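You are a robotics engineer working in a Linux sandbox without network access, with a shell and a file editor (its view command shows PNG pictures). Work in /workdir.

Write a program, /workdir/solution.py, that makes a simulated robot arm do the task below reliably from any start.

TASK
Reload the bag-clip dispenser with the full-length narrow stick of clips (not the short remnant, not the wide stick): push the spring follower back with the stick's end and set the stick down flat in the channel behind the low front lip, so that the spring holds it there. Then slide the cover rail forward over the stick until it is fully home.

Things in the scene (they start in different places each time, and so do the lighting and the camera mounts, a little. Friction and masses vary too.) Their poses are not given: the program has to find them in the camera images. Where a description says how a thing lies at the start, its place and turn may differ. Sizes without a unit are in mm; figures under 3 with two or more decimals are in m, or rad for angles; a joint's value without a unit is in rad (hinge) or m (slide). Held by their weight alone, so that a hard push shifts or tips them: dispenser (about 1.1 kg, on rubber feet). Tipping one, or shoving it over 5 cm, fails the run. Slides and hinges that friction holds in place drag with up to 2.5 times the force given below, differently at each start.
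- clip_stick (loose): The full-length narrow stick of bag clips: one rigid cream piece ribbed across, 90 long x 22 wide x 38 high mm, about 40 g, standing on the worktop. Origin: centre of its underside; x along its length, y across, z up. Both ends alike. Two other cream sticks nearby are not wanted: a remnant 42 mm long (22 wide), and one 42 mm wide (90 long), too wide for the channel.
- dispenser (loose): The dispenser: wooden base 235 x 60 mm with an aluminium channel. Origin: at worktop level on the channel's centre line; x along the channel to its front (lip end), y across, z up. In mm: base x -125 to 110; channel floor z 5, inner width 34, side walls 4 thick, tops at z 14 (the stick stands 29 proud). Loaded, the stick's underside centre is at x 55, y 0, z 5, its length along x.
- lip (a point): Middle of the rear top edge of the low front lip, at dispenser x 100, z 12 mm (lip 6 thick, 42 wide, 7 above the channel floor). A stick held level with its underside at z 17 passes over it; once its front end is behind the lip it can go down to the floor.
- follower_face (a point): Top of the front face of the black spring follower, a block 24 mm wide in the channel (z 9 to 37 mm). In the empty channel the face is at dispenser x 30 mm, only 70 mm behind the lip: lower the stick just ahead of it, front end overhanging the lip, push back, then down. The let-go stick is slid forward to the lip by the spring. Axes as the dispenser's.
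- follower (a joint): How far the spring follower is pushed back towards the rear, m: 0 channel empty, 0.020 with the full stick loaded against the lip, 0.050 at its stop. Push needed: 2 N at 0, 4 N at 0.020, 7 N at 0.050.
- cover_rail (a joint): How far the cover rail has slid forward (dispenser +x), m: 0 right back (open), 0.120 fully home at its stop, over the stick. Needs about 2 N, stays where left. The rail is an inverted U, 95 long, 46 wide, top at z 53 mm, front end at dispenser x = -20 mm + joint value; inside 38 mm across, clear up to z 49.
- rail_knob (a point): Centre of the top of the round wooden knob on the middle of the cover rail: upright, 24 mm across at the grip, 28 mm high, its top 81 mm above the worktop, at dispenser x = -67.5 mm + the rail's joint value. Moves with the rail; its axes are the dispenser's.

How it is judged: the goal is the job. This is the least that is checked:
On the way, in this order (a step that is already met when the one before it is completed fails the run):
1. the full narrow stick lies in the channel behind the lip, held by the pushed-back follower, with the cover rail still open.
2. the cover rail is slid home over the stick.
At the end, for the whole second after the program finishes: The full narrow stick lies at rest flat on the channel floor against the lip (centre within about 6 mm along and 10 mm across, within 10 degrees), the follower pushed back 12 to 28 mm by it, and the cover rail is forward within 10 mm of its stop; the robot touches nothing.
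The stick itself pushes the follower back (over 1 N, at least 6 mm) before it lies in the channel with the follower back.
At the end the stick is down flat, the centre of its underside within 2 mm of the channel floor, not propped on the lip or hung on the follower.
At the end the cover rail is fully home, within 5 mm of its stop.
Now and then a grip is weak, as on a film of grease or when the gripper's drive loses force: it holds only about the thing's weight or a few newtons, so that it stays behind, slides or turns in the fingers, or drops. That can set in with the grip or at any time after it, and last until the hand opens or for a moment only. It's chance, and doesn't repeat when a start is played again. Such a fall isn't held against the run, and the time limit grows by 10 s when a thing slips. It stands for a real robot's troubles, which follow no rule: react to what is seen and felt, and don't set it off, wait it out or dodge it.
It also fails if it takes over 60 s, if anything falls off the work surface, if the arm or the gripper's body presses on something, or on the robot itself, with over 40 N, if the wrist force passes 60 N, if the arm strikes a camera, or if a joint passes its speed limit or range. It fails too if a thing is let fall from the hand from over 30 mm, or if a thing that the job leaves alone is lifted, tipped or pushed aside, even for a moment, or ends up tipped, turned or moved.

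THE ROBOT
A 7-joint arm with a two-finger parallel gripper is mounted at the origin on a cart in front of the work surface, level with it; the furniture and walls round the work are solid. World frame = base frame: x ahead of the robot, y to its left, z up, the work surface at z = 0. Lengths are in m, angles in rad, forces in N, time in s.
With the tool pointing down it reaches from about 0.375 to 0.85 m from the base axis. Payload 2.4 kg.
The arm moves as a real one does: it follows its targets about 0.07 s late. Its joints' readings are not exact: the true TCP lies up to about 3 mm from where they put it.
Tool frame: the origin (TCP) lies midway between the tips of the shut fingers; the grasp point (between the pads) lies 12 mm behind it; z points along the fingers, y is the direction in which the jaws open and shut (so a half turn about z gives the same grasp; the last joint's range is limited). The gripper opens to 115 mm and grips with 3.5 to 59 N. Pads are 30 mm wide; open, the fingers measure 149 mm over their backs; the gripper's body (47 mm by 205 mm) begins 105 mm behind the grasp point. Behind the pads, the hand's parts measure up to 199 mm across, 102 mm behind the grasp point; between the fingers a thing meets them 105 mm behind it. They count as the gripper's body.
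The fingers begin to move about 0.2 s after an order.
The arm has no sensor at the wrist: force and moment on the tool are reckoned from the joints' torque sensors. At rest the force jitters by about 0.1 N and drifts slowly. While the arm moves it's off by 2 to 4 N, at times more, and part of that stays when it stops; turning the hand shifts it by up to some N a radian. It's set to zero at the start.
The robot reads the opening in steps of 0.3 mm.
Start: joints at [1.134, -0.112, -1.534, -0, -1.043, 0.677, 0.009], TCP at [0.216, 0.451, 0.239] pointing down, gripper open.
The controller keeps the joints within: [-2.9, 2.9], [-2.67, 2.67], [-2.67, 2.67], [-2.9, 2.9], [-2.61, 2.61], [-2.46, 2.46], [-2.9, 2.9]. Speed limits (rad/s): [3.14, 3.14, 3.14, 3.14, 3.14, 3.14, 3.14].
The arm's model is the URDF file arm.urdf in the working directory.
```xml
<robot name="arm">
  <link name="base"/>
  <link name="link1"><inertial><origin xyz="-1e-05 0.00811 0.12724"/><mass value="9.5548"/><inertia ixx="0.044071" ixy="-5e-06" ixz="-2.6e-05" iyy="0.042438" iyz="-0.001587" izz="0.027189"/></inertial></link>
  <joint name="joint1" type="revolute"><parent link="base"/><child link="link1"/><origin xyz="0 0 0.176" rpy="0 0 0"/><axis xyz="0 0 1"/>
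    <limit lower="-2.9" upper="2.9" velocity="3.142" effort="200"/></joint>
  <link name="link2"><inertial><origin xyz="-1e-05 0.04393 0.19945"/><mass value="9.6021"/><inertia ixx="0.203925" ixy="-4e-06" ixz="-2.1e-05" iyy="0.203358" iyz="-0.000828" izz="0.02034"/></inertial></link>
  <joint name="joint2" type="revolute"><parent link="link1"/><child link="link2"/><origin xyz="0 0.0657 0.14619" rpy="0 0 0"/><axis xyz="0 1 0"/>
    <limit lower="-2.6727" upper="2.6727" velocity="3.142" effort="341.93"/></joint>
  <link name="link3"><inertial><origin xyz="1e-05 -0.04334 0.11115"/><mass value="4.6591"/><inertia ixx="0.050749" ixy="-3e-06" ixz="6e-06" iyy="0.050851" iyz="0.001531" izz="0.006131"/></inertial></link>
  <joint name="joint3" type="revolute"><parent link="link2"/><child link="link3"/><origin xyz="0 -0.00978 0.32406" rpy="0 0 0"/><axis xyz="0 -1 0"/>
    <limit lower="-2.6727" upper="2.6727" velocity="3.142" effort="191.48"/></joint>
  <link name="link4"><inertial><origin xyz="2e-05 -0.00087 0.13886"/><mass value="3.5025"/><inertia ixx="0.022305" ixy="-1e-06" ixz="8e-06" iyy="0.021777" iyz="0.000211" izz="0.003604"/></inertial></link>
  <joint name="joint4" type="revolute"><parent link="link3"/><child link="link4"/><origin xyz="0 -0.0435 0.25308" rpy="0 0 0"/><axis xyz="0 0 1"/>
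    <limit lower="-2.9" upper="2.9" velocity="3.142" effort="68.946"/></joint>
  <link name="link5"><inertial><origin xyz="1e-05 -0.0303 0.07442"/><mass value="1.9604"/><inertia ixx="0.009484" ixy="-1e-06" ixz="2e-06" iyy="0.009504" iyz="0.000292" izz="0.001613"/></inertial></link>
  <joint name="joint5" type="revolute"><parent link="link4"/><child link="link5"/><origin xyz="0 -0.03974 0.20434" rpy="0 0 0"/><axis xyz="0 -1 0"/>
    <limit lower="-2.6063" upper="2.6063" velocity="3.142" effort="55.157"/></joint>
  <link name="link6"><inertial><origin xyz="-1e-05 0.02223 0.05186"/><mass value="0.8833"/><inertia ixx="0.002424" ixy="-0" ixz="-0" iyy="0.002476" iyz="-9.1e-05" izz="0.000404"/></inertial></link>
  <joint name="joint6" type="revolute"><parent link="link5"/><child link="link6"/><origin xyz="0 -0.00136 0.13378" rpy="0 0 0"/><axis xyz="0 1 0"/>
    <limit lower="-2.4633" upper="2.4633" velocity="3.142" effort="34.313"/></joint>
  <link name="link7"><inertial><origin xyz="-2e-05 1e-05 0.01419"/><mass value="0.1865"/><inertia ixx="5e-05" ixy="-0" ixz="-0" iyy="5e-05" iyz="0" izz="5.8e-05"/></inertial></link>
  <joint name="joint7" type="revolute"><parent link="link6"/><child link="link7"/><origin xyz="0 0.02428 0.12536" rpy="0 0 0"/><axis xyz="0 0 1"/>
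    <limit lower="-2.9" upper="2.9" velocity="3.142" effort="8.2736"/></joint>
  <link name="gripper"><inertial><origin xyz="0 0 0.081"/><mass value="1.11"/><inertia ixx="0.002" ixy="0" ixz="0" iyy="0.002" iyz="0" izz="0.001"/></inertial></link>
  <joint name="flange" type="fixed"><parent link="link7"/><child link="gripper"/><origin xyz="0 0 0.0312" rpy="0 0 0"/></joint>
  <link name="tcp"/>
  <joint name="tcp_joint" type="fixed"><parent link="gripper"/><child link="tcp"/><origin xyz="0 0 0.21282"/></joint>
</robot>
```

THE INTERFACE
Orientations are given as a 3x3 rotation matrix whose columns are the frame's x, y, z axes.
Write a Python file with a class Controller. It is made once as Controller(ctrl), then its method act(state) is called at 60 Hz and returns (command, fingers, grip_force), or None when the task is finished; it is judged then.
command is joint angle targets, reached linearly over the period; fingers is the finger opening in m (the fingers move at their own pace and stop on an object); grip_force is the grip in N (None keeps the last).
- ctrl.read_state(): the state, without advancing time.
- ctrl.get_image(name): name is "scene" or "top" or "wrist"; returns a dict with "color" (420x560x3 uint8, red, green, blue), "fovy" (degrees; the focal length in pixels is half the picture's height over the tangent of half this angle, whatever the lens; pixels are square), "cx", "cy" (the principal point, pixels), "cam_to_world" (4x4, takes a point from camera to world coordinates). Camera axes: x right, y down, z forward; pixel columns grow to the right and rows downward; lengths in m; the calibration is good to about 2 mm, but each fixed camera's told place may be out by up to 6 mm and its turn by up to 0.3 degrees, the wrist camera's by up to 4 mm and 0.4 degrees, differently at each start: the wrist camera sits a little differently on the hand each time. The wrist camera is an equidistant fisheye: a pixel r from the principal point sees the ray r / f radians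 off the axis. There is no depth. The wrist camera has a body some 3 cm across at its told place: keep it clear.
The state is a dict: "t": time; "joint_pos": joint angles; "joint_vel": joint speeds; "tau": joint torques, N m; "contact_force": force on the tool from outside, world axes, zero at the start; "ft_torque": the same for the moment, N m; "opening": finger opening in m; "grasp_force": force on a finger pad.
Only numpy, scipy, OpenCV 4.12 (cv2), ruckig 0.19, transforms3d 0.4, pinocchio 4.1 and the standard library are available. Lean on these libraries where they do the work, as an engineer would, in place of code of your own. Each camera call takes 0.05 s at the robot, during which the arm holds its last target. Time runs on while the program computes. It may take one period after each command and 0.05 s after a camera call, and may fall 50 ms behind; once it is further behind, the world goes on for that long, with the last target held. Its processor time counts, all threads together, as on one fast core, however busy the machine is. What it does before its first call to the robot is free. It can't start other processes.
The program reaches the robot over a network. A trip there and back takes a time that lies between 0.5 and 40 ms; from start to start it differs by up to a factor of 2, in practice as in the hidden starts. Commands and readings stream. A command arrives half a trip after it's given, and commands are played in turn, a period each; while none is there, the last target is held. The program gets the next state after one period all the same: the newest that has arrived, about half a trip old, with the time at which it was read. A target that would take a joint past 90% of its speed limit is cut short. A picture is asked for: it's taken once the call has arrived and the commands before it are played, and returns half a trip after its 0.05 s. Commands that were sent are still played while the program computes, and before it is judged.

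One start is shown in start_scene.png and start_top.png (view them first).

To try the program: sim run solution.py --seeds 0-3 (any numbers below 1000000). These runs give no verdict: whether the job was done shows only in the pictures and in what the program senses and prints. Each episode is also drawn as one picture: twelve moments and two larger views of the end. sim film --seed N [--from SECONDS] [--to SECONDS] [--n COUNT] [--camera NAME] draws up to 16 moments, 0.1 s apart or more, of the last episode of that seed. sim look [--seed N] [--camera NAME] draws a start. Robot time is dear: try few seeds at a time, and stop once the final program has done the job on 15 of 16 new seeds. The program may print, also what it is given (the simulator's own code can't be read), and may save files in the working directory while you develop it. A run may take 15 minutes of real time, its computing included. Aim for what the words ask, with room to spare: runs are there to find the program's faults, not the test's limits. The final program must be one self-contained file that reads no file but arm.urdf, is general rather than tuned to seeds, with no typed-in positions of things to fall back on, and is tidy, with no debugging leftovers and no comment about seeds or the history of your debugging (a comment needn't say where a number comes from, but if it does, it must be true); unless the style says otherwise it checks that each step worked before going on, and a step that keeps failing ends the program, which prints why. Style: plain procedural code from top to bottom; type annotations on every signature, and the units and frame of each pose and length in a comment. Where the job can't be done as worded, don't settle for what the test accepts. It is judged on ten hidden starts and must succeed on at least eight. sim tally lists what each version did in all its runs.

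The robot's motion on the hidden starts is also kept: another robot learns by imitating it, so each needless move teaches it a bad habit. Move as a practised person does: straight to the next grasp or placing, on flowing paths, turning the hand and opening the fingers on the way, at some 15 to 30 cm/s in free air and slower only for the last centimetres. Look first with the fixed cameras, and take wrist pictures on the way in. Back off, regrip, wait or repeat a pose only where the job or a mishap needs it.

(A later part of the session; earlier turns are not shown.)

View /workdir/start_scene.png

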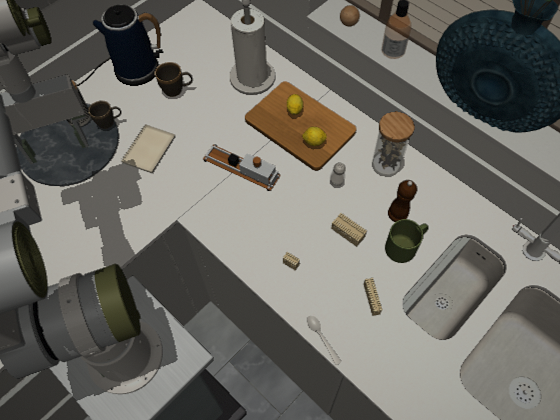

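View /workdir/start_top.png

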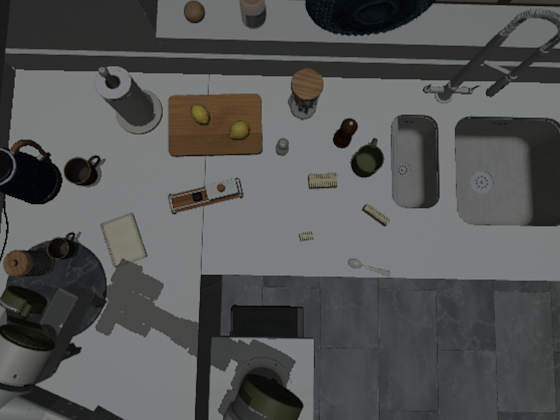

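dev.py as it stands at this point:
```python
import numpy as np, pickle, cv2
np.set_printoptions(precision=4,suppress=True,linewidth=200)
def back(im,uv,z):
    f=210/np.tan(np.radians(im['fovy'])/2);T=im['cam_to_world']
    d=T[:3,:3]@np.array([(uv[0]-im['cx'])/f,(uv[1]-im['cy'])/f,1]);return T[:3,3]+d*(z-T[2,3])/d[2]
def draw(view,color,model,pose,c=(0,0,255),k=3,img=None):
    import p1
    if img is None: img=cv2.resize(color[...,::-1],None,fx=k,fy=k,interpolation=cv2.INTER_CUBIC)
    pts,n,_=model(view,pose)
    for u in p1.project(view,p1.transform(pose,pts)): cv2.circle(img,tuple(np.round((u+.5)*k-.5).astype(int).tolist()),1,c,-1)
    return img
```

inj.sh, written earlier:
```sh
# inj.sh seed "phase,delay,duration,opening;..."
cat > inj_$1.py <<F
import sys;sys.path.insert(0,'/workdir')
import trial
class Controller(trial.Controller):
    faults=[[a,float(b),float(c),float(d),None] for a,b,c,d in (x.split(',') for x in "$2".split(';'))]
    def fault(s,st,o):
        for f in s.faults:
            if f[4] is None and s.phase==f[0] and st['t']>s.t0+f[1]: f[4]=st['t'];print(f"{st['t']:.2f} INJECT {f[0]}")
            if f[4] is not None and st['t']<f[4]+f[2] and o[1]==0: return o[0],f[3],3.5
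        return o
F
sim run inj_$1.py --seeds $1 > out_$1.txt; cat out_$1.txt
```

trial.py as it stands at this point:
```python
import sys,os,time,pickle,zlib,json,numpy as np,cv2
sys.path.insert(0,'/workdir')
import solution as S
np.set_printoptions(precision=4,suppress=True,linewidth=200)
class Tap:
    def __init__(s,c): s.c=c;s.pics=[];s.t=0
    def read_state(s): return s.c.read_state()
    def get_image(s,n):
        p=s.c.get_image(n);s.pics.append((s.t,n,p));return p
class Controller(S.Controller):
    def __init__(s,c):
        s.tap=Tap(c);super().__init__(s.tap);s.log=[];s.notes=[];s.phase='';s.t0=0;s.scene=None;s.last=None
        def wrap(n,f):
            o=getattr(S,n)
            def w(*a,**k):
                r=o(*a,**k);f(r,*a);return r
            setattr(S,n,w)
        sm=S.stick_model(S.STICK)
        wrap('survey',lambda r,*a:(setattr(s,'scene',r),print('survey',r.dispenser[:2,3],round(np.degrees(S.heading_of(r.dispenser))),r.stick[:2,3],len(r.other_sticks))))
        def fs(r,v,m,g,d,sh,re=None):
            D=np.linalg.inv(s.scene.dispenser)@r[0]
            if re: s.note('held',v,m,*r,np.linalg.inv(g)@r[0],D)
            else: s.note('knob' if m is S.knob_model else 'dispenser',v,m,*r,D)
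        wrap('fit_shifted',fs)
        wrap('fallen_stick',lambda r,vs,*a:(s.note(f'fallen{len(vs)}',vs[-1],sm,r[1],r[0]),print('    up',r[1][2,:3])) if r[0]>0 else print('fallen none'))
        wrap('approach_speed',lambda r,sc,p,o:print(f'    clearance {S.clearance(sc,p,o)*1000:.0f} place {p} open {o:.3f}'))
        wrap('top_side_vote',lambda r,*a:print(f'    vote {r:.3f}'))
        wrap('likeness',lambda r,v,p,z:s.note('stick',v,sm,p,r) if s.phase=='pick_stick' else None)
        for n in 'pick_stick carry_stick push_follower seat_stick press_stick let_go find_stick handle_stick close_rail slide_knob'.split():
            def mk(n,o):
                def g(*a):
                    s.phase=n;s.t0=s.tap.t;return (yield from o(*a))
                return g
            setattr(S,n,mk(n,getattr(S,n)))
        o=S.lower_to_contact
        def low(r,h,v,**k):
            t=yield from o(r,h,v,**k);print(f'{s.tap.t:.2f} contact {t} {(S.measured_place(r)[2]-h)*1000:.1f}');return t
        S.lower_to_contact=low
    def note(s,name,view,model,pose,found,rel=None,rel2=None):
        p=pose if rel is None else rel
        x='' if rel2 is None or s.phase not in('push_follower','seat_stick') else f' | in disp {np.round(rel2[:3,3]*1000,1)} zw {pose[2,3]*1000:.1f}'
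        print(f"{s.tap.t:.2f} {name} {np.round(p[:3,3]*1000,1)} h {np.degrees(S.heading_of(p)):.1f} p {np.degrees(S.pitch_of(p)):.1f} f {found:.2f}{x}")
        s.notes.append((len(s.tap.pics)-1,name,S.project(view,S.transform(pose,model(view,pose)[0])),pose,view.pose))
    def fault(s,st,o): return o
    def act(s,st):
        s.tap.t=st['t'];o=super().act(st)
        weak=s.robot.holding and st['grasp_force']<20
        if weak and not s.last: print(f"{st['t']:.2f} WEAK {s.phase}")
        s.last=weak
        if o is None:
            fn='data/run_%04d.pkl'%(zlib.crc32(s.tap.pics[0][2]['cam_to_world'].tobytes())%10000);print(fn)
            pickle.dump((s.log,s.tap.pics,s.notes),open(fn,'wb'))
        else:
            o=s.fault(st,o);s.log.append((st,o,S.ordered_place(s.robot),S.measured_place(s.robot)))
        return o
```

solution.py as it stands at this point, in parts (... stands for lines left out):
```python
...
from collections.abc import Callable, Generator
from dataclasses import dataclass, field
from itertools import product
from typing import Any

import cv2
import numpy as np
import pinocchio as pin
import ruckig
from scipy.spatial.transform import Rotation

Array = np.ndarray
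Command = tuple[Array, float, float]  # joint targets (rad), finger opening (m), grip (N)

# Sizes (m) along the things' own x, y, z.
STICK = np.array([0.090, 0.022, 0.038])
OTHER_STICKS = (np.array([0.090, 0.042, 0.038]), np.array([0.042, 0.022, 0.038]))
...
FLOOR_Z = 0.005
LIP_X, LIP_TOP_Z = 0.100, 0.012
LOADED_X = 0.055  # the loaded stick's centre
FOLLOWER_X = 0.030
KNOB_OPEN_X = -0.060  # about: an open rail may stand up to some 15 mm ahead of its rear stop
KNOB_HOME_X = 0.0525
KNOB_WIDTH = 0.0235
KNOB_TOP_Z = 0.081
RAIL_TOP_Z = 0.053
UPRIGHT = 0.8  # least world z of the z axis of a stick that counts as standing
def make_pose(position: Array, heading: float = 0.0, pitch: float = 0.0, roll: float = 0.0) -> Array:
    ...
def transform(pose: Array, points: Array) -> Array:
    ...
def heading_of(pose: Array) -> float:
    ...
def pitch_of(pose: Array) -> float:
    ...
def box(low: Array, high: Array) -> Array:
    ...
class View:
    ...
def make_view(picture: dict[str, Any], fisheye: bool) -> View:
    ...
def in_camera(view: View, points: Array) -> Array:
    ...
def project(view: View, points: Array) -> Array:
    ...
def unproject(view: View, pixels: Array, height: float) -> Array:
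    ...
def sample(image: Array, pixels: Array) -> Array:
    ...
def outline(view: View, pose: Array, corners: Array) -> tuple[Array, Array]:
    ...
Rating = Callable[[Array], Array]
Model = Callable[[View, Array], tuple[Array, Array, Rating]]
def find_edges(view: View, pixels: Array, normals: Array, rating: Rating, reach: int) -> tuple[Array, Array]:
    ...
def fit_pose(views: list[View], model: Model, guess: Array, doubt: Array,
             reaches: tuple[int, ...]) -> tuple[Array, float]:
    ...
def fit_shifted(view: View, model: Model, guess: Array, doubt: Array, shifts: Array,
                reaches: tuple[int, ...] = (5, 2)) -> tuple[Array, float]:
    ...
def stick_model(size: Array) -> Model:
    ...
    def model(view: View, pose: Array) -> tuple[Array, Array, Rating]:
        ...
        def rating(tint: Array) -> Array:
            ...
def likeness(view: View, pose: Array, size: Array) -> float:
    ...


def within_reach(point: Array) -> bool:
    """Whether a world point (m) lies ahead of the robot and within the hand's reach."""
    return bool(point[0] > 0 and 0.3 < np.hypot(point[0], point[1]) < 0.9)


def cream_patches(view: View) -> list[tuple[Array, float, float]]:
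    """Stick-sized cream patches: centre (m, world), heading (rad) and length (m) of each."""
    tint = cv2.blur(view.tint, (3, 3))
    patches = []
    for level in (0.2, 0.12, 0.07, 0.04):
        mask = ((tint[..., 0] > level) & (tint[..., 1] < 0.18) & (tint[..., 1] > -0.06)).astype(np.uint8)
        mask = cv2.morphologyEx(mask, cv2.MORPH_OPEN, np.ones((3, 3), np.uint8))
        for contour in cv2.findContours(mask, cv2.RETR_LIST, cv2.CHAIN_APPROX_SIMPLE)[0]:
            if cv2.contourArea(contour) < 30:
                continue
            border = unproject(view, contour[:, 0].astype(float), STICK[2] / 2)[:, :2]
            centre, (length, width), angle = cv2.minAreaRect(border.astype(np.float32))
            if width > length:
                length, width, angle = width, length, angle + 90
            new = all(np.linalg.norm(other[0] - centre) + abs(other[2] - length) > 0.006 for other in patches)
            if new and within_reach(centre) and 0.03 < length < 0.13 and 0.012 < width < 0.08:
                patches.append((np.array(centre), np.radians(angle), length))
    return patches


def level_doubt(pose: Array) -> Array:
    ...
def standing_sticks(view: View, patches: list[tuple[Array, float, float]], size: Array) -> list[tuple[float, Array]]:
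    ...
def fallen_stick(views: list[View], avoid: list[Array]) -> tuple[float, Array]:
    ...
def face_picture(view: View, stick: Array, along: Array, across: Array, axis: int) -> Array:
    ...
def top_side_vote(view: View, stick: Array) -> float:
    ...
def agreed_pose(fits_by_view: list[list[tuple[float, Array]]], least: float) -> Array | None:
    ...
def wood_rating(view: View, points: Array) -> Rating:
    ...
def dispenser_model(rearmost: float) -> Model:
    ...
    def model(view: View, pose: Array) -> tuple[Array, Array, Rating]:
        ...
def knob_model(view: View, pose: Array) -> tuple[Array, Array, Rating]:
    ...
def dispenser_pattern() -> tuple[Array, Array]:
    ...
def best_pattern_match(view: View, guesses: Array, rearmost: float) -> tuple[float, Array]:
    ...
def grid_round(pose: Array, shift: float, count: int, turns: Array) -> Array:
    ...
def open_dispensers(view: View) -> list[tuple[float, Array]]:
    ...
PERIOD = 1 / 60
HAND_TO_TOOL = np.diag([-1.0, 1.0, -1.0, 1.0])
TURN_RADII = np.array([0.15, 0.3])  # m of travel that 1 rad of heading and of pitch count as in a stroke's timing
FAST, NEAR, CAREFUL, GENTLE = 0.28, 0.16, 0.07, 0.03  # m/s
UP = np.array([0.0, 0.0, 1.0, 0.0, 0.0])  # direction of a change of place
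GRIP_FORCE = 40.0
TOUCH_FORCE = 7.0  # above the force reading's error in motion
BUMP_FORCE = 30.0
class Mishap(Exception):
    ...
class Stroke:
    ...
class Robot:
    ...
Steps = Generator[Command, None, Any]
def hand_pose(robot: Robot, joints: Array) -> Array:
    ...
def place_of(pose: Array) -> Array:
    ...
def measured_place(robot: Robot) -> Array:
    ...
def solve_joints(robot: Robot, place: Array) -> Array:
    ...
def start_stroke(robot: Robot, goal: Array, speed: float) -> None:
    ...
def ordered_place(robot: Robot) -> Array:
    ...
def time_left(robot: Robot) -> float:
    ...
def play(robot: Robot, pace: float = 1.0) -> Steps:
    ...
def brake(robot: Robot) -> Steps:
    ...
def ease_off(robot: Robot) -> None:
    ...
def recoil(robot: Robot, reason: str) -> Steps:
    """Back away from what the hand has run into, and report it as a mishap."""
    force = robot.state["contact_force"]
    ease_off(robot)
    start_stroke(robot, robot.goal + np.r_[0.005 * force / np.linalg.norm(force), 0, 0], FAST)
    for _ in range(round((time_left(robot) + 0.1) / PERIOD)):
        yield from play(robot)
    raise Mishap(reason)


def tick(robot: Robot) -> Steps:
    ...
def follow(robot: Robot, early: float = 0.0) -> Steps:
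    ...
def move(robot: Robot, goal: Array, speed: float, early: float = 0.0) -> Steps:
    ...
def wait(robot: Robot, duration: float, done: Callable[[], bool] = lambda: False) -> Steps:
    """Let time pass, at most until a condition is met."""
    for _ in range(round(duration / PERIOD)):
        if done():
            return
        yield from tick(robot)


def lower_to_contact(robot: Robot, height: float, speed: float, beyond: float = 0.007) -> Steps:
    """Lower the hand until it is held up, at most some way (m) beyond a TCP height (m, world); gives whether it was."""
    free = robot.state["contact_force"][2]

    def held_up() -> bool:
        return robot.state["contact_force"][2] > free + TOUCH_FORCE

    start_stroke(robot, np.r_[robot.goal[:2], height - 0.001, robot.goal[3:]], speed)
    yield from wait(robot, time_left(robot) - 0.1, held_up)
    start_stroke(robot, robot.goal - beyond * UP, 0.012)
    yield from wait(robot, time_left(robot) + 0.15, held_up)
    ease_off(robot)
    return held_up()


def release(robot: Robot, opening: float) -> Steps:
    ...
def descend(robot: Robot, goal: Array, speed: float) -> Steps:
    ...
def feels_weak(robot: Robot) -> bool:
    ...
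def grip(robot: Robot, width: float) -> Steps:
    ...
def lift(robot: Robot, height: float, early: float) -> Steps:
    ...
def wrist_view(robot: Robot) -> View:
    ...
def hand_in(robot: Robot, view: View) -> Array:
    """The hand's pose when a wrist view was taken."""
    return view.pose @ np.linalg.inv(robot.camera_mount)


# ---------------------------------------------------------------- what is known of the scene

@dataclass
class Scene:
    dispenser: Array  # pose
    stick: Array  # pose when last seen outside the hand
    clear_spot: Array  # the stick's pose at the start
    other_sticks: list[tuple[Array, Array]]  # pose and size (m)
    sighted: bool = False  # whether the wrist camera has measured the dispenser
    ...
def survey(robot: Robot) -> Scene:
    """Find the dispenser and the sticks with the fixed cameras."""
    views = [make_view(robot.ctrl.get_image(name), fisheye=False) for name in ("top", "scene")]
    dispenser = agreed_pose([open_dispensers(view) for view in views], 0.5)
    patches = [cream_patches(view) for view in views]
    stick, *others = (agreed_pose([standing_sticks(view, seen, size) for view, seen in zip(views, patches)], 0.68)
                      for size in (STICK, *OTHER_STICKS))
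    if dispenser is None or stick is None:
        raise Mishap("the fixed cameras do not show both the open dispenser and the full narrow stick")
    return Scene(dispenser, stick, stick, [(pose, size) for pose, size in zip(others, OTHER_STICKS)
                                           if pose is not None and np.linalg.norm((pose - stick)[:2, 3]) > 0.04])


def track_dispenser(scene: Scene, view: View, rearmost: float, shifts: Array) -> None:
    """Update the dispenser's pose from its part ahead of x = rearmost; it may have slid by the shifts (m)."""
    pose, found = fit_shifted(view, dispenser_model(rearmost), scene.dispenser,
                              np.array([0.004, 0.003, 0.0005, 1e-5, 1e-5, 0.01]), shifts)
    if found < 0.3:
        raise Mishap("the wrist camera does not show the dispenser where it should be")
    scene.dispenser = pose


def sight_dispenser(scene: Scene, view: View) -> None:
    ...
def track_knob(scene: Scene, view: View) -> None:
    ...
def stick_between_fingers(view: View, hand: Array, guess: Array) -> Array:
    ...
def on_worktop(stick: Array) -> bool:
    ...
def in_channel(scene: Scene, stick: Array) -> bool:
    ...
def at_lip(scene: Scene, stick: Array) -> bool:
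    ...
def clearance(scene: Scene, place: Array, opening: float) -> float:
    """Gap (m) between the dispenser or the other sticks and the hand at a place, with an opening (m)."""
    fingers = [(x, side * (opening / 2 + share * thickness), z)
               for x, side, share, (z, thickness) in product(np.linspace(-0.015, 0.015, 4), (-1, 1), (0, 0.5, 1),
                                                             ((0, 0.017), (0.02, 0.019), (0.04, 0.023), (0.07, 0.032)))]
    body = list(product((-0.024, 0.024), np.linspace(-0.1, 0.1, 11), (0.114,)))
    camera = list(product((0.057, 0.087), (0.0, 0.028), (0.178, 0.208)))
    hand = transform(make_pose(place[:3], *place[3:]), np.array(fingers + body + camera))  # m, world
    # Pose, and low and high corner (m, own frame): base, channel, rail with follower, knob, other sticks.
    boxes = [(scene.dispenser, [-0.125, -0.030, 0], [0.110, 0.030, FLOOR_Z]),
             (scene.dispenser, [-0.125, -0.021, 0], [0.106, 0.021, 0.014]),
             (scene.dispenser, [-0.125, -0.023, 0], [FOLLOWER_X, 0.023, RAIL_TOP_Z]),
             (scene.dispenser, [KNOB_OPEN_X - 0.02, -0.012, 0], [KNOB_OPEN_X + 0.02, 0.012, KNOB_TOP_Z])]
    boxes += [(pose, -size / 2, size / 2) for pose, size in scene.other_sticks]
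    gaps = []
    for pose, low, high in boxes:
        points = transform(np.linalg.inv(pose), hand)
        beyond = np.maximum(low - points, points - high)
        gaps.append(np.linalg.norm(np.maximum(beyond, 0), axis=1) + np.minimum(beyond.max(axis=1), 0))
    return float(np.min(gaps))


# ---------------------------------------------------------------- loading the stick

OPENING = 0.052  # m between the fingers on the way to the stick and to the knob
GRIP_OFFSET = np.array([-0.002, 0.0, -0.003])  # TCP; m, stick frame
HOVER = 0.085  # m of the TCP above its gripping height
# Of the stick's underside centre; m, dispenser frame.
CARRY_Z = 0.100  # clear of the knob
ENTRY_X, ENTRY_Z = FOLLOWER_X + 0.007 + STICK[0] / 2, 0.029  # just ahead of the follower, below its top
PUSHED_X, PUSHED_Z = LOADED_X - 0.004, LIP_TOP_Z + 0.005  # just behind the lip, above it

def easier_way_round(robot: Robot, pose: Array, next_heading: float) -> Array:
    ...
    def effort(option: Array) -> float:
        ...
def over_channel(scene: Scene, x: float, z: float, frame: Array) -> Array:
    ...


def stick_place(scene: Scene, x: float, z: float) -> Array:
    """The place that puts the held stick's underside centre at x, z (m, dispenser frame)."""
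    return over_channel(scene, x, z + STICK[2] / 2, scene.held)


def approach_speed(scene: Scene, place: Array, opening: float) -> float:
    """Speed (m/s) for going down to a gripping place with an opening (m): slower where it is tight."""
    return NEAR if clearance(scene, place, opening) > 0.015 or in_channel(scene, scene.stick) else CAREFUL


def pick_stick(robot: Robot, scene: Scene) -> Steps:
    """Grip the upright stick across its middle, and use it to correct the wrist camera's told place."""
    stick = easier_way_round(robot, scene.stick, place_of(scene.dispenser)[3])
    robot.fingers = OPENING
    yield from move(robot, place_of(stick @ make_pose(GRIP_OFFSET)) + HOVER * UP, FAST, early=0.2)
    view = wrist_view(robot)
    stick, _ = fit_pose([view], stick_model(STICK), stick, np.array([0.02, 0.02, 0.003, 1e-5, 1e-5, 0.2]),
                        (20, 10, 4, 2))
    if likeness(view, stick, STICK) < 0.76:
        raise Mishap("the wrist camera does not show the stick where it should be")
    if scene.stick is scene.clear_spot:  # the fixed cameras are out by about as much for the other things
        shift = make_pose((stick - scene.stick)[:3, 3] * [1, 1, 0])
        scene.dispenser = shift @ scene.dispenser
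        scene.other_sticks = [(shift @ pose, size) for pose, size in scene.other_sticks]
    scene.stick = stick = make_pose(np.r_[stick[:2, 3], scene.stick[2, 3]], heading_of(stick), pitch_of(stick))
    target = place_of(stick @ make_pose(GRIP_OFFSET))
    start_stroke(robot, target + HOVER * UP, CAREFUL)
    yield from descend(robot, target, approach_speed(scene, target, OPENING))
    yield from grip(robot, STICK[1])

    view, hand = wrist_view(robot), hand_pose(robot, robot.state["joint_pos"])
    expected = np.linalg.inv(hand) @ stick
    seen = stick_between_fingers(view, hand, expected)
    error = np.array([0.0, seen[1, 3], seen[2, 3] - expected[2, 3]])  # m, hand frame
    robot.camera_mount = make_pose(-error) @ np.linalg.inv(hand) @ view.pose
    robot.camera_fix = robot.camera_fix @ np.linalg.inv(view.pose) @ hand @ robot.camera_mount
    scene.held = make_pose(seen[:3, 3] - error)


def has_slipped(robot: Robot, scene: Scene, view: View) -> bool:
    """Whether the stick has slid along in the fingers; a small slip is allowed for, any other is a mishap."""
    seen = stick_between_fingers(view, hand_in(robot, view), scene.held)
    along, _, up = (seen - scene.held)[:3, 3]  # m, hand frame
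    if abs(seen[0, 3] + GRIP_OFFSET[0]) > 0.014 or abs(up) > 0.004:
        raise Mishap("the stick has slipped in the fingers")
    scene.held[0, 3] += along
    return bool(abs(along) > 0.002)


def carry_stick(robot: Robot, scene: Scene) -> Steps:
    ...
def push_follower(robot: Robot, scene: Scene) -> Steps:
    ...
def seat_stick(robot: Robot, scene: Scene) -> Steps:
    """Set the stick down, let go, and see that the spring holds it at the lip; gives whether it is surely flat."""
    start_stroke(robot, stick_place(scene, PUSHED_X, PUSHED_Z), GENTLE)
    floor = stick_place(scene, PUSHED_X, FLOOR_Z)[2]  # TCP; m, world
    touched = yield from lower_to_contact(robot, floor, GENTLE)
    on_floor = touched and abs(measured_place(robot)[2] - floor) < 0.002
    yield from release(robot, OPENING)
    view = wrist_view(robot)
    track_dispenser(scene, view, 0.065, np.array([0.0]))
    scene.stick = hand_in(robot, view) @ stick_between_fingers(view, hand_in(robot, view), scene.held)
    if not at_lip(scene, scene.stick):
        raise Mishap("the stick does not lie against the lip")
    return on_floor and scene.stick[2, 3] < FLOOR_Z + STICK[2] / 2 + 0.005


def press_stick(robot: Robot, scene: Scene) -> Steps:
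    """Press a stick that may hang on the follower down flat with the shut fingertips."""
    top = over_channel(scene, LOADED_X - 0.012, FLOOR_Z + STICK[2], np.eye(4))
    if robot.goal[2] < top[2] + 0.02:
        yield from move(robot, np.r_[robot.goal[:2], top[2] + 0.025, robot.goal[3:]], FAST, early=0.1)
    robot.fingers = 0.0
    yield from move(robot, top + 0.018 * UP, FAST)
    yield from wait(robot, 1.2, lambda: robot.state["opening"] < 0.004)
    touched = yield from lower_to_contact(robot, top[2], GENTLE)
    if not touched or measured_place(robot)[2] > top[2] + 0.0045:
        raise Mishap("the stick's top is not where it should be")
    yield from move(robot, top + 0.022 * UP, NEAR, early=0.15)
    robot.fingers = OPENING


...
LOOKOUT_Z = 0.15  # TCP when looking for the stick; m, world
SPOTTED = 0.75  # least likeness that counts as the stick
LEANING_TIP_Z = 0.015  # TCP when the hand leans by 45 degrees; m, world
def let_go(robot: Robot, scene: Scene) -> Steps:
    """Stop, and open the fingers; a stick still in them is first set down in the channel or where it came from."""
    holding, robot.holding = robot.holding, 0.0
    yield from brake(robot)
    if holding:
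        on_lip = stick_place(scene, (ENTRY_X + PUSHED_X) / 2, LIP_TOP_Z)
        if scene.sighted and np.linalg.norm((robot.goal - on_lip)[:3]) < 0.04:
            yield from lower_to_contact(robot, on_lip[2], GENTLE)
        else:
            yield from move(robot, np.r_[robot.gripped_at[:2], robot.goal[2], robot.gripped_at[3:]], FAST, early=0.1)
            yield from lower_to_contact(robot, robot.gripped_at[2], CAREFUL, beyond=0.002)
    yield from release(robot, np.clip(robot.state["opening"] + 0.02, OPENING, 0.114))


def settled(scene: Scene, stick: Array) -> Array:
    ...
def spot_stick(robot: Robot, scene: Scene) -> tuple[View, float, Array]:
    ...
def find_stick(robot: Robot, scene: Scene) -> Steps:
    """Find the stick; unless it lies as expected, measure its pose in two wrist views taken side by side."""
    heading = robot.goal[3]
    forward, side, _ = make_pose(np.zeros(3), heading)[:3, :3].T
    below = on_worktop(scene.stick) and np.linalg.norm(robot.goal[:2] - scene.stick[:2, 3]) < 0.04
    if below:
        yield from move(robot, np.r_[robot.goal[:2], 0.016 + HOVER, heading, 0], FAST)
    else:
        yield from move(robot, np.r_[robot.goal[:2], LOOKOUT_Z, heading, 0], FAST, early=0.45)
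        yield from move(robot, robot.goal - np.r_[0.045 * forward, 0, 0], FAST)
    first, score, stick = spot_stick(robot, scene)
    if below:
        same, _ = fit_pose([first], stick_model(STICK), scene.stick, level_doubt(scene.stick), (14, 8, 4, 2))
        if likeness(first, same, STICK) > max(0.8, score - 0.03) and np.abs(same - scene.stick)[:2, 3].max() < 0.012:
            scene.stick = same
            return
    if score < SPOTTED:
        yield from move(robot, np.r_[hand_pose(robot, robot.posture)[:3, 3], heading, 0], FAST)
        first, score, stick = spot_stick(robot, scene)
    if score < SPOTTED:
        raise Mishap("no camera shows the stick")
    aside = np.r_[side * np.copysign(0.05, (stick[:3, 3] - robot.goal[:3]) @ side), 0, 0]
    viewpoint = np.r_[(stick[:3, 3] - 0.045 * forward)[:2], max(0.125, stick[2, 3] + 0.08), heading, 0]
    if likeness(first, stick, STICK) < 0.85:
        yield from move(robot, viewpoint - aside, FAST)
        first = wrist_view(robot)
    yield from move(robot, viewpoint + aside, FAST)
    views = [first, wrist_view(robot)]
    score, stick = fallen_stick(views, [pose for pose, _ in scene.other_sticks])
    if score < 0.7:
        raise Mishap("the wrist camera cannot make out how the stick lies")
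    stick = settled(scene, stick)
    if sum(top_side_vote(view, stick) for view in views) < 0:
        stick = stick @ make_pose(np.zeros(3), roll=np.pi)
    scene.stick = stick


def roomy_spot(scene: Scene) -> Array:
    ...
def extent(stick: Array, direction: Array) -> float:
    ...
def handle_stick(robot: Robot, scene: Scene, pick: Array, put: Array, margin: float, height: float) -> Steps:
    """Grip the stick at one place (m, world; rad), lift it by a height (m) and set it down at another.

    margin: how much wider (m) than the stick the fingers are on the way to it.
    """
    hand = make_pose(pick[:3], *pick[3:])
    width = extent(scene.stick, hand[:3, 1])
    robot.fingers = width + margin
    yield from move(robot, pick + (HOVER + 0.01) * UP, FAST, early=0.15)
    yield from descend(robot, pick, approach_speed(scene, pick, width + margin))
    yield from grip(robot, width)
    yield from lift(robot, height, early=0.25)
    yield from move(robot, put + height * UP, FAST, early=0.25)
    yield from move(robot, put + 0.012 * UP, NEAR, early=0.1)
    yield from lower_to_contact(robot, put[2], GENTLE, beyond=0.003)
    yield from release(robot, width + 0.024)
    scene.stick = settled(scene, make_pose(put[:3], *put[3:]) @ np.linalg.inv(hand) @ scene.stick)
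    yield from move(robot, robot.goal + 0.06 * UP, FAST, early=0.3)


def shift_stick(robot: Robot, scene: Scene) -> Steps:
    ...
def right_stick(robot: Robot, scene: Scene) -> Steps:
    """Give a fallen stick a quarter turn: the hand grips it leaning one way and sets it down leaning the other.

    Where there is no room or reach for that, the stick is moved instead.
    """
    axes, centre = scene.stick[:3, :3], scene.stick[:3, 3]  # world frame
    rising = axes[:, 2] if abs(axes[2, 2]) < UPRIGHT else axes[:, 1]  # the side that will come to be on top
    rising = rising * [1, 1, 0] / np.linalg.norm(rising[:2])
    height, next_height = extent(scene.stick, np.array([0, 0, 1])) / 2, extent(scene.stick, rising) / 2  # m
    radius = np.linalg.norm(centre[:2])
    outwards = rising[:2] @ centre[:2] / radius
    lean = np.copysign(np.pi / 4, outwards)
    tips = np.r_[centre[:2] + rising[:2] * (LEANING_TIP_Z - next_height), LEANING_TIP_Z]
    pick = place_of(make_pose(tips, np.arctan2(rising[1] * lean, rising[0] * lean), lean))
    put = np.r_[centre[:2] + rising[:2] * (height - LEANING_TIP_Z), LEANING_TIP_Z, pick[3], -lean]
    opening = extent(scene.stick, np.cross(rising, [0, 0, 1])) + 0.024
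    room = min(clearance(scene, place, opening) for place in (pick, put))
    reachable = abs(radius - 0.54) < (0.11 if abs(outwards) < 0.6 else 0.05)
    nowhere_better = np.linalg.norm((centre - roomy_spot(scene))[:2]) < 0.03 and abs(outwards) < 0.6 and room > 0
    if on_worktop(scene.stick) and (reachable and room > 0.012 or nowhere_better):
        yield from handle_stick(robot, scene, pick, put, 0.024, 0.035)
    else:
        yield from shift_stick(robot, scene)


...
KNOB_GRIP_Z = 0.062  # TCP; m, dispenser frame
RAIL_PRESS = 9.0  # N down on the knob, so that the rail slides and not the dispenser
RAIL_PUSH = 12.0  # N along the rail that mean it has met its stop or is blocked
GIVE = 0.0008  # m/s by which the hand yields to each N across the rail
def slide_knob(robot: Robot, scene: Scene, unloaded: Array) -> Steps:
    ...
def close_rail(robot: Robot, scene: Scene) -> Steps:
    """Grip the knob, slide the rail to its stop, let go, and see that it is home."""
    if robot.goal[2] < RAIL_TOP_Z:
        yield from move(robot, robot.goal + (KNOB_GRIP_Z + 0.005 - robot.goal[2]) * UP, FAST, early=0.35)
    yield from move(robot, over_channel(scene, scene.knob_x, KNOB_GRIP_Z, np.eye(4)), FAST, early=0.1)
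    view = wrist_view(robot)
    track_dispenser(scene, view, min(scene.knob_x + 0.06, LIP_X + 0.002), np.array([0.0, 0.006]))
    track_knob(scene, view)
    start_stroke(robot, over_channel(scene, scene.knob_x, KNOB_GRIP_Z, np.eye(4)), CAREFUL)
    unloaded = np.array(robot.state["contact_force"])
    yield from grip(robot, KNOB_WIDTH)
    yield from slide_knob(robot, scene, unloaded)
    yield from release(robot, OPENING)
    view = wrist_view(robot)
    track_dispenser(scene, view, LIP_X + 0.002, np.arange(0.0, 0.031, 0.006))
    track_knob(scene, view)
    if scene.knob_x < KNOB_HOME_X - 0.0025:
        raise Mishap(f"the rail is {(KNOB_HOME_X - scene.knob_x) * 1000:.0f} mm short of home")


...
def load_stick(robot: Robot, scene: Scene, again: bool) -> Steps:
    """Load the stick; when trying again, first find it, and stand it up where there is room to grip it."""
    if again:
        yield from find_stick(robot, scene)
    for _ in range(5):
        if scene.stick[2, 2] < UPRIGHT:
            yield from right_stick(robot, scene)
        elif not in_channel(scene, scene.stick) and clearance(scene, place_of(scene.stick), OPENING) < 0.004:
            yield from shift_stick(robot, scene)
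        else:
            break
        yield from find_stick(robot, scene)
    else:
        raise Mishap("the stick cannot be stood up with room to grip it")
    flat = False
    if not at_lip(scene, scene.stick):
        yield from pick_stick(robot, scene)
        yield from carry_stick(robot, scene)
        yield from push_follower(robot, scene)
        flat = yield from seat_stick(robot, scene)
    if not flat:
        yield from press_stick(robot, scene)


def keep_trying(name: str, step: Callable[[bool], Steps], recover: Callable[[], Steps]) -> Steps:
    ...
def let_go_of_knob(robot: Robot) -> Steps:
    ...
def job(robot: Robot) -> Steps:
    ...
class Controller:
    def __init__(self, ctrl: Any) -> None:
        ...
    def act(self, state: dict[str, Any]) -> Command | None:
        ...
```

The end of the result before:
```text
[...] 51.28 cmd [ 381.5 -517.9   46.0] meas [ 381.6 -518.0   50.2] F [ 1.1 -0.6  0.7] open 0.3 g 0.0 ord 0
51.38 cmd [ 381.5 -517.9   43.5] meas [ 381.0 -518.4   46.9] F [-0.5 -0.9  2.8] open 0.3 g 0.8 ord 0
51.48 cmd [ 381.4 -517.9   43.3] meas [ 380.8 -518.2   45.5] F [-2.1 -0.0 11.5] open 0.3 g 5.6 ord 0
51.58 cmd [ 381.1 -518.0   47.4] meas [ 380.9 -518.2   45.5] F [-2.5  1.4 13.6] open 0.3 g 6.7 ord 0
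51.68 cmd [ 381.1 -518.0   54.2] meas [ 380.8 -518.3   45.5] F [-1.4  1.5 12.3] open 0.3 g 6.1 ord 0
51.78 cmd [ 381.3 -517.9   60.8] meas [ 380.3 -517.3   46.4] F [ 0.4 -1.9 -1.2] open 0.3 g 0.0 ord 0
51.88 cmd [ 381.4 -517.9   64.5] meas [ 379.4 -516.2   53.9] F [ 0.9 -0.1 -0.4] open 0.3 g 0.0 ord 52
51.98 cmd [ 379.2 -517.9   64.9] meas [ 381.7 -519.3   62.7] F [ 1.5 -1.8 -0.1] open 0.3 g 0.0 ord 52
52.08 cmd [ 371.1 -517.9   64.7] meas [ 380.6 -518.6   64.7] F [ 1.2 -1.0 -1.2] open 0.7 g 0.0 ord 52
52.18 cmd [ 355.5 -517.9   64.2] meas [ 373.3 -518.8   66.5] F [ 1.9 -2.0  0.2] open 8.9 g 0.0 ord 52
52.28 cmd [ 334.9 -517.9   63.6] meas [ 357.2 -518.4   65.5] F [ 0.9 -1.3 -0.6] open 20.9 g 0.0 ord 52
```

```bash
cd /workdir; python - <<'E'
def rep(a,b):
    global s
    assert s.count(a)==1,a
    s=s.replace(a,b)
def cut(a,b,new):
    global s
    i=s.index(a);j=s.index(b,i);s=s[:i]+new+s[j:]
s=open('p2.py').read()
rep('''height: float, speed: float, beyond: float = 0.007) -> Steps:
    """Lower the hand until it is held up, at most some way (m) beyond a TCP height (m, world); gives whether it was."""''','''height: float, speed: float) -> Steps:
    """Lower the hand until it is held up, at most a little beyond a TCP height (m, world); gives whether it was."""''')
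rep("robot.goal - beyond * UP, 0.012","robot.goal - 0.003 * UP, 0.012")
rep("    ease_off(robot)\n    return held_up()","    ease_off(robot)\n    start_stroke(robot, robot.goal + 0.001 * UP, FAST)\n    return held_up()")
open('p2.py','w').write(s)
s=open('p3.py').read()
s=s.replace(", beyond=0.002)",")").replace(", beyond=0.003)",")")
rep("GRIP_OFFSET = np.array([-0.002, 0.0, -0.003])  # TCP; m, stick frame","GRIP_OFFSET = np.array([-0.011, 0.0, -0.001])  # TCP; m, stick frame; to the rear, so that the camera sees both ends")
rep("across its middle, and use","across its sides, and use")
rep("abs(seen[0, 3] + GRIP_OFFSET[0]) > 0.014","abs(seen[0, 3] + GRIP_OFFSET[0]) > 0.012")
rep("    sighted: bool","    clutter: Array  # points (n, 3; m, world) on top of other things about the worktop\n    sighted: bool")
cut("    return Scene(dispenser, stick, stick","\n\ndef track_dispenser",'''    others = [(pose, size) for pose, size in zip(others, OTHER_STICKS)
              if pose is not None and np.linalg.norm((pose - stick)[:2, 3]) > 0.04]
    spine = transform(dispenser, np.linspace([-0.1, 0, 0], [0.09, 0, 0], 8))
    known = np.vstack([spine, stick[:3, 3], *(pose[:3, 3] for pose, _ in others)])
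    return Scene(dispenser, stick, stick, others, coloured_things(views[0], known))
''')
cut("    pose, found = fit_shifted(view, dispenser_model(rearmost)","    if found < 0.3:",'''    pose, found = scene.dispenser, 0.0
    for sideways in (0.0, -0.005, 0.005, -0.01, 0.01):  # m
        if found < 0.5:
            fit = fit_shifted(view, dispenser_model(rearmost), scene.dispenser @ make_pose([0, sideways, 0]),
                              np.array([0.004, 0.003, 0.0005, 1e-5, 1e-5, 0.02]), shifts)
            pose, found = max((pose, found), fit, key=lambda option: option[1])
''')
rep("Gap (m) between the dispenser or the other sticks and the hand at a place, with an opening (m).","Gap (m) between the things on the worktop and the hand at a place (m, world; rad), with an opening (m).")
rep('''    return float(np.min(gaps))
''','''    return float(min(np.min(gaps), KDTree(scene.clutter).query(hand)[0].min() - 0.003))
''')
rep("        scene.dispenser = shift @ scene.dispenser\n","        scene.dispenser, scene.clutter = shift @ scene.dispenser, transform(shift, scene.clutter)\n")
cut("def approach_speed","def pick_stick",'''def go_down_to_stick(robot: Robot, scene: Scene, place: Array) -> Steps:
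    """Go down to a gripping place (m, world; rad), slower where it is tight; note where the fingers are stopped."""
    roomy = clearance(scene, place, robot.fingers) > 0.03 or in_channel(scene, scene.stick)
    try:
        yield from descend(robot, place, NEAR if roomy else CAREFUL)
    except Mishap:
        tips = [(0, side * (robot.fingers / 2 + 0.008), 0) for side in (-1, 1)]  # m, hand frame
        scene.clutter = np.vstack([scene.clutter, transform(make_pose(place[:3], *place[3:]), tips)])
        raise


''')
rep("    yield from descend(robot, target, approach_speed(scene, target, OPENING))\n","    yield from go_down_to_stick(robot, scene, target)\n")
rep("    yield from descend(robot, pick, approach_speed(scene, pick, width + margin))\n","    yield from go_down_to_stick(robot, scene, pick)\n")
rep("    robot.fingers = OPENING\n\n\n# ---","    yield from release(robot, OPENING)\n\n\n# ---")
rep("    if holding:\n","    if holding and robot.state[\"opening\"] > holding - 0.005:\n")
rep("            yield from lower_to_contact(robot, on_lip[2], GENTLE)","            yield from lower_to_contact(robot, on_lip[2] - 0.002, GENTLE)")
rep("0.016 + HOVER, heading","STICK[2] / 2 + HOVER, heading")
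cut("    lean = np.copysign(np.pi / 4, outwards)","    reachable =",'''    opening = extent(scene.stick, np.cross(rising, [0, 0, 1])) + 0.024
    tips = np.r_[centre[:2] + rising[:2] * (LEANING_TIP_Z - next_height), LEANING_TIP_Z]
    options = []
    for lean in (np.pi / 4, -np.pi / 4):  # the hand either way round
        pick = place_of(make_pose(tips, np.arctan2(rising[1] * lean, rising[0] * lean), lean))
        put = np.r_[centre[:2] + rising[:2] * (height - LEANING_TIP_Z), LEANING_TIP_Z, pick[3], -lean]
        if lean * outwards > -0.3:  # within the last joint's range
            options.append((min(clearance(scene, place, opening) for place in (pick, put)), pick, put))
    room, pick, put = max(options, key=lambda option: min(option[0], 0.02) - 0.002 * abs(option[1][3] - robot.goal[3]))
''')
rep("room > 0.012 or","room > 0.008 or")
rep("        elif not in_channel(scene, scene.stick) and clearance(scene, place_of(scene.stick), OPENING) < 0.004:\n","        elif not in_channel(scene, scene.stick) and clearance(scene, grip_place(robot, scene), OPENING) < 0.004:\n")
rep('''    stick = easier_way_round(robot, scene.stick, place_of(scene.dispenser)[3])
    robot.fingers = OPENING
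    yield from move(robot, place_of(stick @ make_pose(GRIP_OFFSET)) + HOVER * UP, FAST, early=0.2)
''','''    rough = grip_place(robot, scene)
    robot.fingers = OPENING
    yield from move(robot, rough + HOVER * UP, FAST, early=0.2)
    stick = make_pose(scene.stick[:3, 3], *rough[3:])
''')
rep("def go_down_to_stick",'''def grip_place(robot: Robot, scene: Scene) -> Array:
    """The place (m, world; rad) for gripping the upright stick to load it."""
    return place_of(easier_way_round(robot, scene.stick, place_of(scene.dispenser)[3]) @ make_pose(GRIP_OFFSET))


def go_down_to_stick''')
open('p3.py','w').write(s)
s=open('p1.py').read()
rep("from scipy.spatial.transform","from scipy.spatial import KDTree\nfrom scipy.spatial.transform")
rep("def cream_patches",'''def coloured_things(view: View, known: Array) -> Array:
    """World points (n, 3; m) on what is not grey in a view from above, save round known points (n, 3; m).

    Heights are not measured: the points are put at 2 cm, where they keep the fingertips away.
    """
    tint = cv2.blur(view.tint, (3, 3))[::2, ::2]
    pixels = 2.0 * np.argwhere((tint[..., 0] > 0.25) | (tint[..., 1] < -0.1))[:, ::-1]
    points = unproject(view, pixels, 0.02)
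    return points[KDTree(known[:, :2]).query(points[:, :2])[0] > 0.065]


def cream_patches''')
open('p1.py','w').write(s)
s=open('trial.py').read()
cut("        wrap('approach_speed'","        wrap('top_side","""        od=S.go_down_to_stick
        def gd(r,sc,p):
            print(f'    clearance {S.clearance(sc,p,r.fingers)*1000:.0f} place {p} open {r.fingers:.3f}');return od(r,sc,p)
        S.go_down_to_stick=gd
""")
rep("def low(r,h,v,**k)","def low(r,h,v,**k)")
open('trial.py','w').write(s)
E
cat p1.py p2.py p3.py > solution.py
cat > t9.py <<'E'
from dev import *
from solution import *
import glob
T=[]
m=pin.buildModelFromUrdf('arm.urdf')
for f in sorted(glob.glob('data/run_[0-9]*.pkl')):
    log,pics,notes=pickle.load(open(f,'rb'))
    class C:
        def get_image(s,n): return pics[0][2] if n=='top' else pics[1][2]
    r=Robot(C(),m,m.createData());r.goal=np.array([.2,.45,.23,1.125,0]);sc=survey(r)
    print(f,len(sc.clutter),round(clearance(sc,grip_place(r,sc),OPENING),3),roomy_spot(sc))
    img=pics[0][2]['color'][...,::-1].copy();v=make_view(pics[0][2],False)
    for u in project(v,sc.clutter).round().astype(int): img[u[1],u[0]]=(0,0,255)
    cv2.circle(img,tuple(project(v,roomy_spot(sc)).astype(int).tolist()),4,(0,255,0),-1)
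    T.append(img[70:310,100:460])
cv2.imwrite('m1.png',np.vstack([np.hstack(T[i:i+5]) for i in (0,5,10)]))
E
python t9.py; bash inj.sh 5 "carry_stick,1.7,0.2,0.026;slide_knob,0.4,0.3,0.028"; bash inj.sh 7 "seat_stick,0.0,1.2,0.023;slide_knob,0.7,0.3,0.028"
```

View /workdir/m1.png

```text
data/run_1374.pkl 4368 0.058 [ 0.5851 -0.0434  0.    ]
data/run_1506.pkl 4443 0.096 [ 0.4745 -0.1991  0.    ]
data/run_1589.pkl 4592 0.136 [ 0.5155 -0.2719  0.    ]
data/run_1685.pkl 3532 0.062 [ 0.5876 -0.0785  0.    ]
data/run_2576.pkl 4980 0.062 [ 0.5338 -0.103   0.    ]
data/run_2870.pkl 4403 0.029 [ 0.5078 -0.222   0.    ]
data/run_3235.pkl 3791 0.068 [ 0.5568 -0.0876  0.    ]
data/run_3315.pkl 2995 0.072 [ 0.5577 -0.0508  0.    ]
data/run_3457.pkl 4985 0.086 [ 0.5858 -0.0704  0.    ]
data/run_3832.pkl 2821 0.062 [ 0.5565 -0.1976  0.    ]
data/run_5084.pkl 2933 0.059 [ 0.4955 -0.1366  0.    ]
data/run_6091.pkl 2707 0.02 [ 0.5317 -0.2088  0.    ]
data/run_7842.pkl 4656 0.064 [ 0.5726 -0.1103  0.    ]
data/run_9459.pkl 4667 0.047 [ 0.5855 -0.0273  0.    ]
data/run_9862.pkl 4040 0.016 [ 0.544  -0.2038  0.    ]
seed 5: ran (46.47 s, 0.18 s of it while the program computed)
  peaks (forces smoothed over 0.04 s; joint_speed as a share of its limit): {'wrist_N': 18.34, 'joint_speed': 0.63}
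  printed:
    survey [0.5531 0.1957] 80 [ 0.6382 -0.1363] 2
    3.23 stick [ 643.3 -138.2   16.4] h -6.8 p -0.0 f 0.93
        clearance 87 place [ 0.6323 -0.1369  0.018  -0.119  -0.    ] open 0.052
    4.59 held [-0.4 -0.2 -2.6] h 0.1 p -0.0 f 0.91
    6.31 INJECT carry_stick
    6.34 WEAK carry_stick
    loading the stick, try 1: the fingers lost their hold
    8.31 fallen1 [671.4 207.2  -2.9] h 134.3 p -1.2 f 0.95
        up [ 0.0204  0.9997 -0.0131]
    9.53 fallen2 [665.8 210.   10. ] h 134.2 p -1.2 f 0.91
        up [0.0202 0.9998 0.0051]
        vote -0.118
        vote -0.103
        clearance 13 place [ 0.6553  0.2208  0.009  -0.7995 -0.    ] open 0.062
    17.48 contact False -4.0
    18.98 fallen1 [584.8 -48.4   9.4] h 175.0 p -0.2 f 0.96
        up [ 0.0029  1.     -0.0031]
        clearance 34 place [ 0.5854 -0.0443  0.015  -1.6576  0.7854] open 0.114
    25.23 contact True 1.4
    27.45 fallen1 [585.5 -49.2  17.7] h 174.3 p 0.3 f 0.90
        up [-0.0045 -0.0023  1.    ]
    28.73 stick [587.4 -47.8  17.7] h -5.7 p 0.0 f 0.95
        clearance 64 place [ 0.5765 -0.0468  0.018  -0.0991  0.    ] open 0.052
    30.08 held [-0.1 -0.5 -0.3] h -0.0 p -0.0 f 0.91
    30.36 WEAK carry_stick
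    32.02 dispenser [0.2 0.4 0.1] h -0.1 p -0.0 f 0.88
    32.02 held [0.2 0.1 0.6] h 0.1 p -0.0 f 0.88
    34.22 dispenser [-0.1  0.3  0.3] h 0.1 p -0.0 f 0.92
    34.22 held [2.2 0.  1.5] h 0.1 p -0.0 f 0.88 | in disp [53.2 -0.3 37.1] zw 37.5
    35.01 contact True 1.2
    35.34 dispenser [ 0.2 -0.1  0.3] h -0.0 p -0.0 f 0.95
    35.34 held [ 7.7 -0.5  4.6] h -0.1 p -0.0 f 0.82 | in disp [55.4  0.2 26.9] zw 27.6
    36.61 dispenser [ 0.3 -1.3  0.4] h 0.0 p -0.0 f 0.56
    36.61 knob [-68.6   0.3  -0. ] h 0.0 p 0.0 f 0.98
    37.66 INJECT slide_knob
    37.69 WEAK slide_knob
    closing the rail, try 1: the fingers lost their hold
    39.77 dispenser [4.  1.4 0.2] h -0.1 p -0.0 f 0.90
    39.77 knob [-48.8   0.3  -0. ] h 0.0 p 0.0 f 0.68
    closing the rail, try 2: the fingers closed to 18 mm, not 24 mm
    41.24 dispenser [0.  0.7 0.2] h 0.5 p -0.0 f 0.43
    41.24 dispenser [-0. -5. -0.] h 0.0 p 0.0 f 0.02
    41.24 dispenser [-0.   0.7  0.2] h 0.5 p -0.0 f 0.44
    41.24 dispenser [ -0.  -12.1  -0. ] h 0.4 p 0.0 f 0.15
    41.24 dispenser [ 6.  13.4  0.1] h 0.5 p -0.0 f 0.14
    41.24 knob [-67.1   0.2  -0. ] h 0.0 p 0.0 f 1.00
    44.36 dispenser [-2.3 -0.   0. ] h -0.1 p -0.0 f 1.00
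    44.36 knob [51.8  2.4 -0. ] h 0.0 p 0.0 f 1.00
    Done: the stick is loaded and the rail is home.
    data/run_3457.pkl
seed 5 drawn, picture: /workdir/pics/film_26_5.png
1 run
seed 7: ran (27.32 s, 0.07 s of it while the program computed)
  peaks (forces smoothed over 0.04 s; joint_speed as a share of its limit): {'wrist_N': 16.67, 'joint_speed': 0.24}
  printed:
    survey [0.5942 0.1066] 78 [ 0.5018 -0.2299] 2
    3.20 stick [ 503.5 -229.8   18.6] h -16.1 p 0.0 f 0.95
        clearance 52 place [ 0.493  -0.2267  0.018  -0.2805  0.    ] open 0.052
    4.55 held [-0.   1.8 -0.2] h 0.1 p -0.0 f 0.91
    6.87 dispenser [-0.6  2.1  0.2] h -1.3 p -0.0 f 0.91
    6.87 held [0.3 0.1 0.6] h 0.1 p -0.0 f 0.90
    9.05 dispenser [-2.6  0.4  0.3] h 0.1 p -0.0 f 0.93
    9.05 held [0.1 0.  1.6] h 0.2 p -0.0 f 0.90 | in disp [53.5 -0.3 37.2] zw 37.6
    9.13 INJECT seat_stick
    9.17 WEAK seat_stick
    10.53 contact False -4.0
    10.87 dispenser [0.1 0.  0.3] h -0.1 p -0.0 f 0.60
    10.87 held [25.3 -0.9  9.5] h -0.3 p -0.0 f 0.82 | in disp [74.5  0.3 28.1] zw 28.8
    loading the stick, try 1: the stick does not lie against the lip
    12.25 fallen1 [611.4 175.2  29.1] h 77.2 p -0.6 f 0.93
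        up [ 0.0109 -0.0007  0.9999]
    13.13 fallen2 [612.  175.9  29.8] h 77.3 p -5.2 f 0.93
        up [ 0.0913 -0.0204  0.9956]
        vote 2.827
        vote 2.709
    13.80 stick [611.3 175.9  29.7] h 77.1 p -5.8 f 0.92
        clearance 11 place [ 0.6089  0.1654  0.0264  1.3463 -0.1009] open 0.052
    15.15 held [ 0.9 -0.2  1.5] h 0.3 p 0.0 f 0.90
    17.45 dispenser [ 0.  -0.  -0.1] h -0.1 p 0.0 f 0.98
    17.45 held [ 0.  -0.1 -0. ] h 0.5 p 0.0 f 0.90 | in disp [50.8 -0.  35.3] zw 36.0
    18.22 contact True 0.2
    18.55 dispenser [ 0.2 -0.  -0. ] h 0.0 p 0.0 f 0.96
    18.55 held [ 6.4 -2.1  1.8] h -0.1 p 0.0 f 0.86 | in disp [54.2 -0.6 23.4] zw 24.0
    19.82 dispenser [-0.4 -0.8 -0.1] h 0.1 p 0.0 f 0.61
    19.82 knob [-60.2   0.3  -0. ] h 0.0 p 0.0 f 1.00
    21.08 INJECT slide_knob
    21.12 WEAK slide_knob
    closing the rail, try 1: the fingers lost their hold
    23.10 dispenser [ 0.1  0.5 -0. ] h -0.0 p 0.0 f 0.90
    23.10 knob [ 9.3  0.3 -0. ] h 0.0 p 0.0 f 1.00
    25.23 dispenser [-0.1 -0.   0. ] h -0.3 p -0.0 f 1.00
    25.23 knob [52.6  0.7 -0. ] h 0.0 p 0.0 f 1.00
    Done: the stick is loaded and the rail is home.
    data/run_5769.pkl
seed 7 drawn, picture: /workdir/pics/film_27_7.png
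1 run
```

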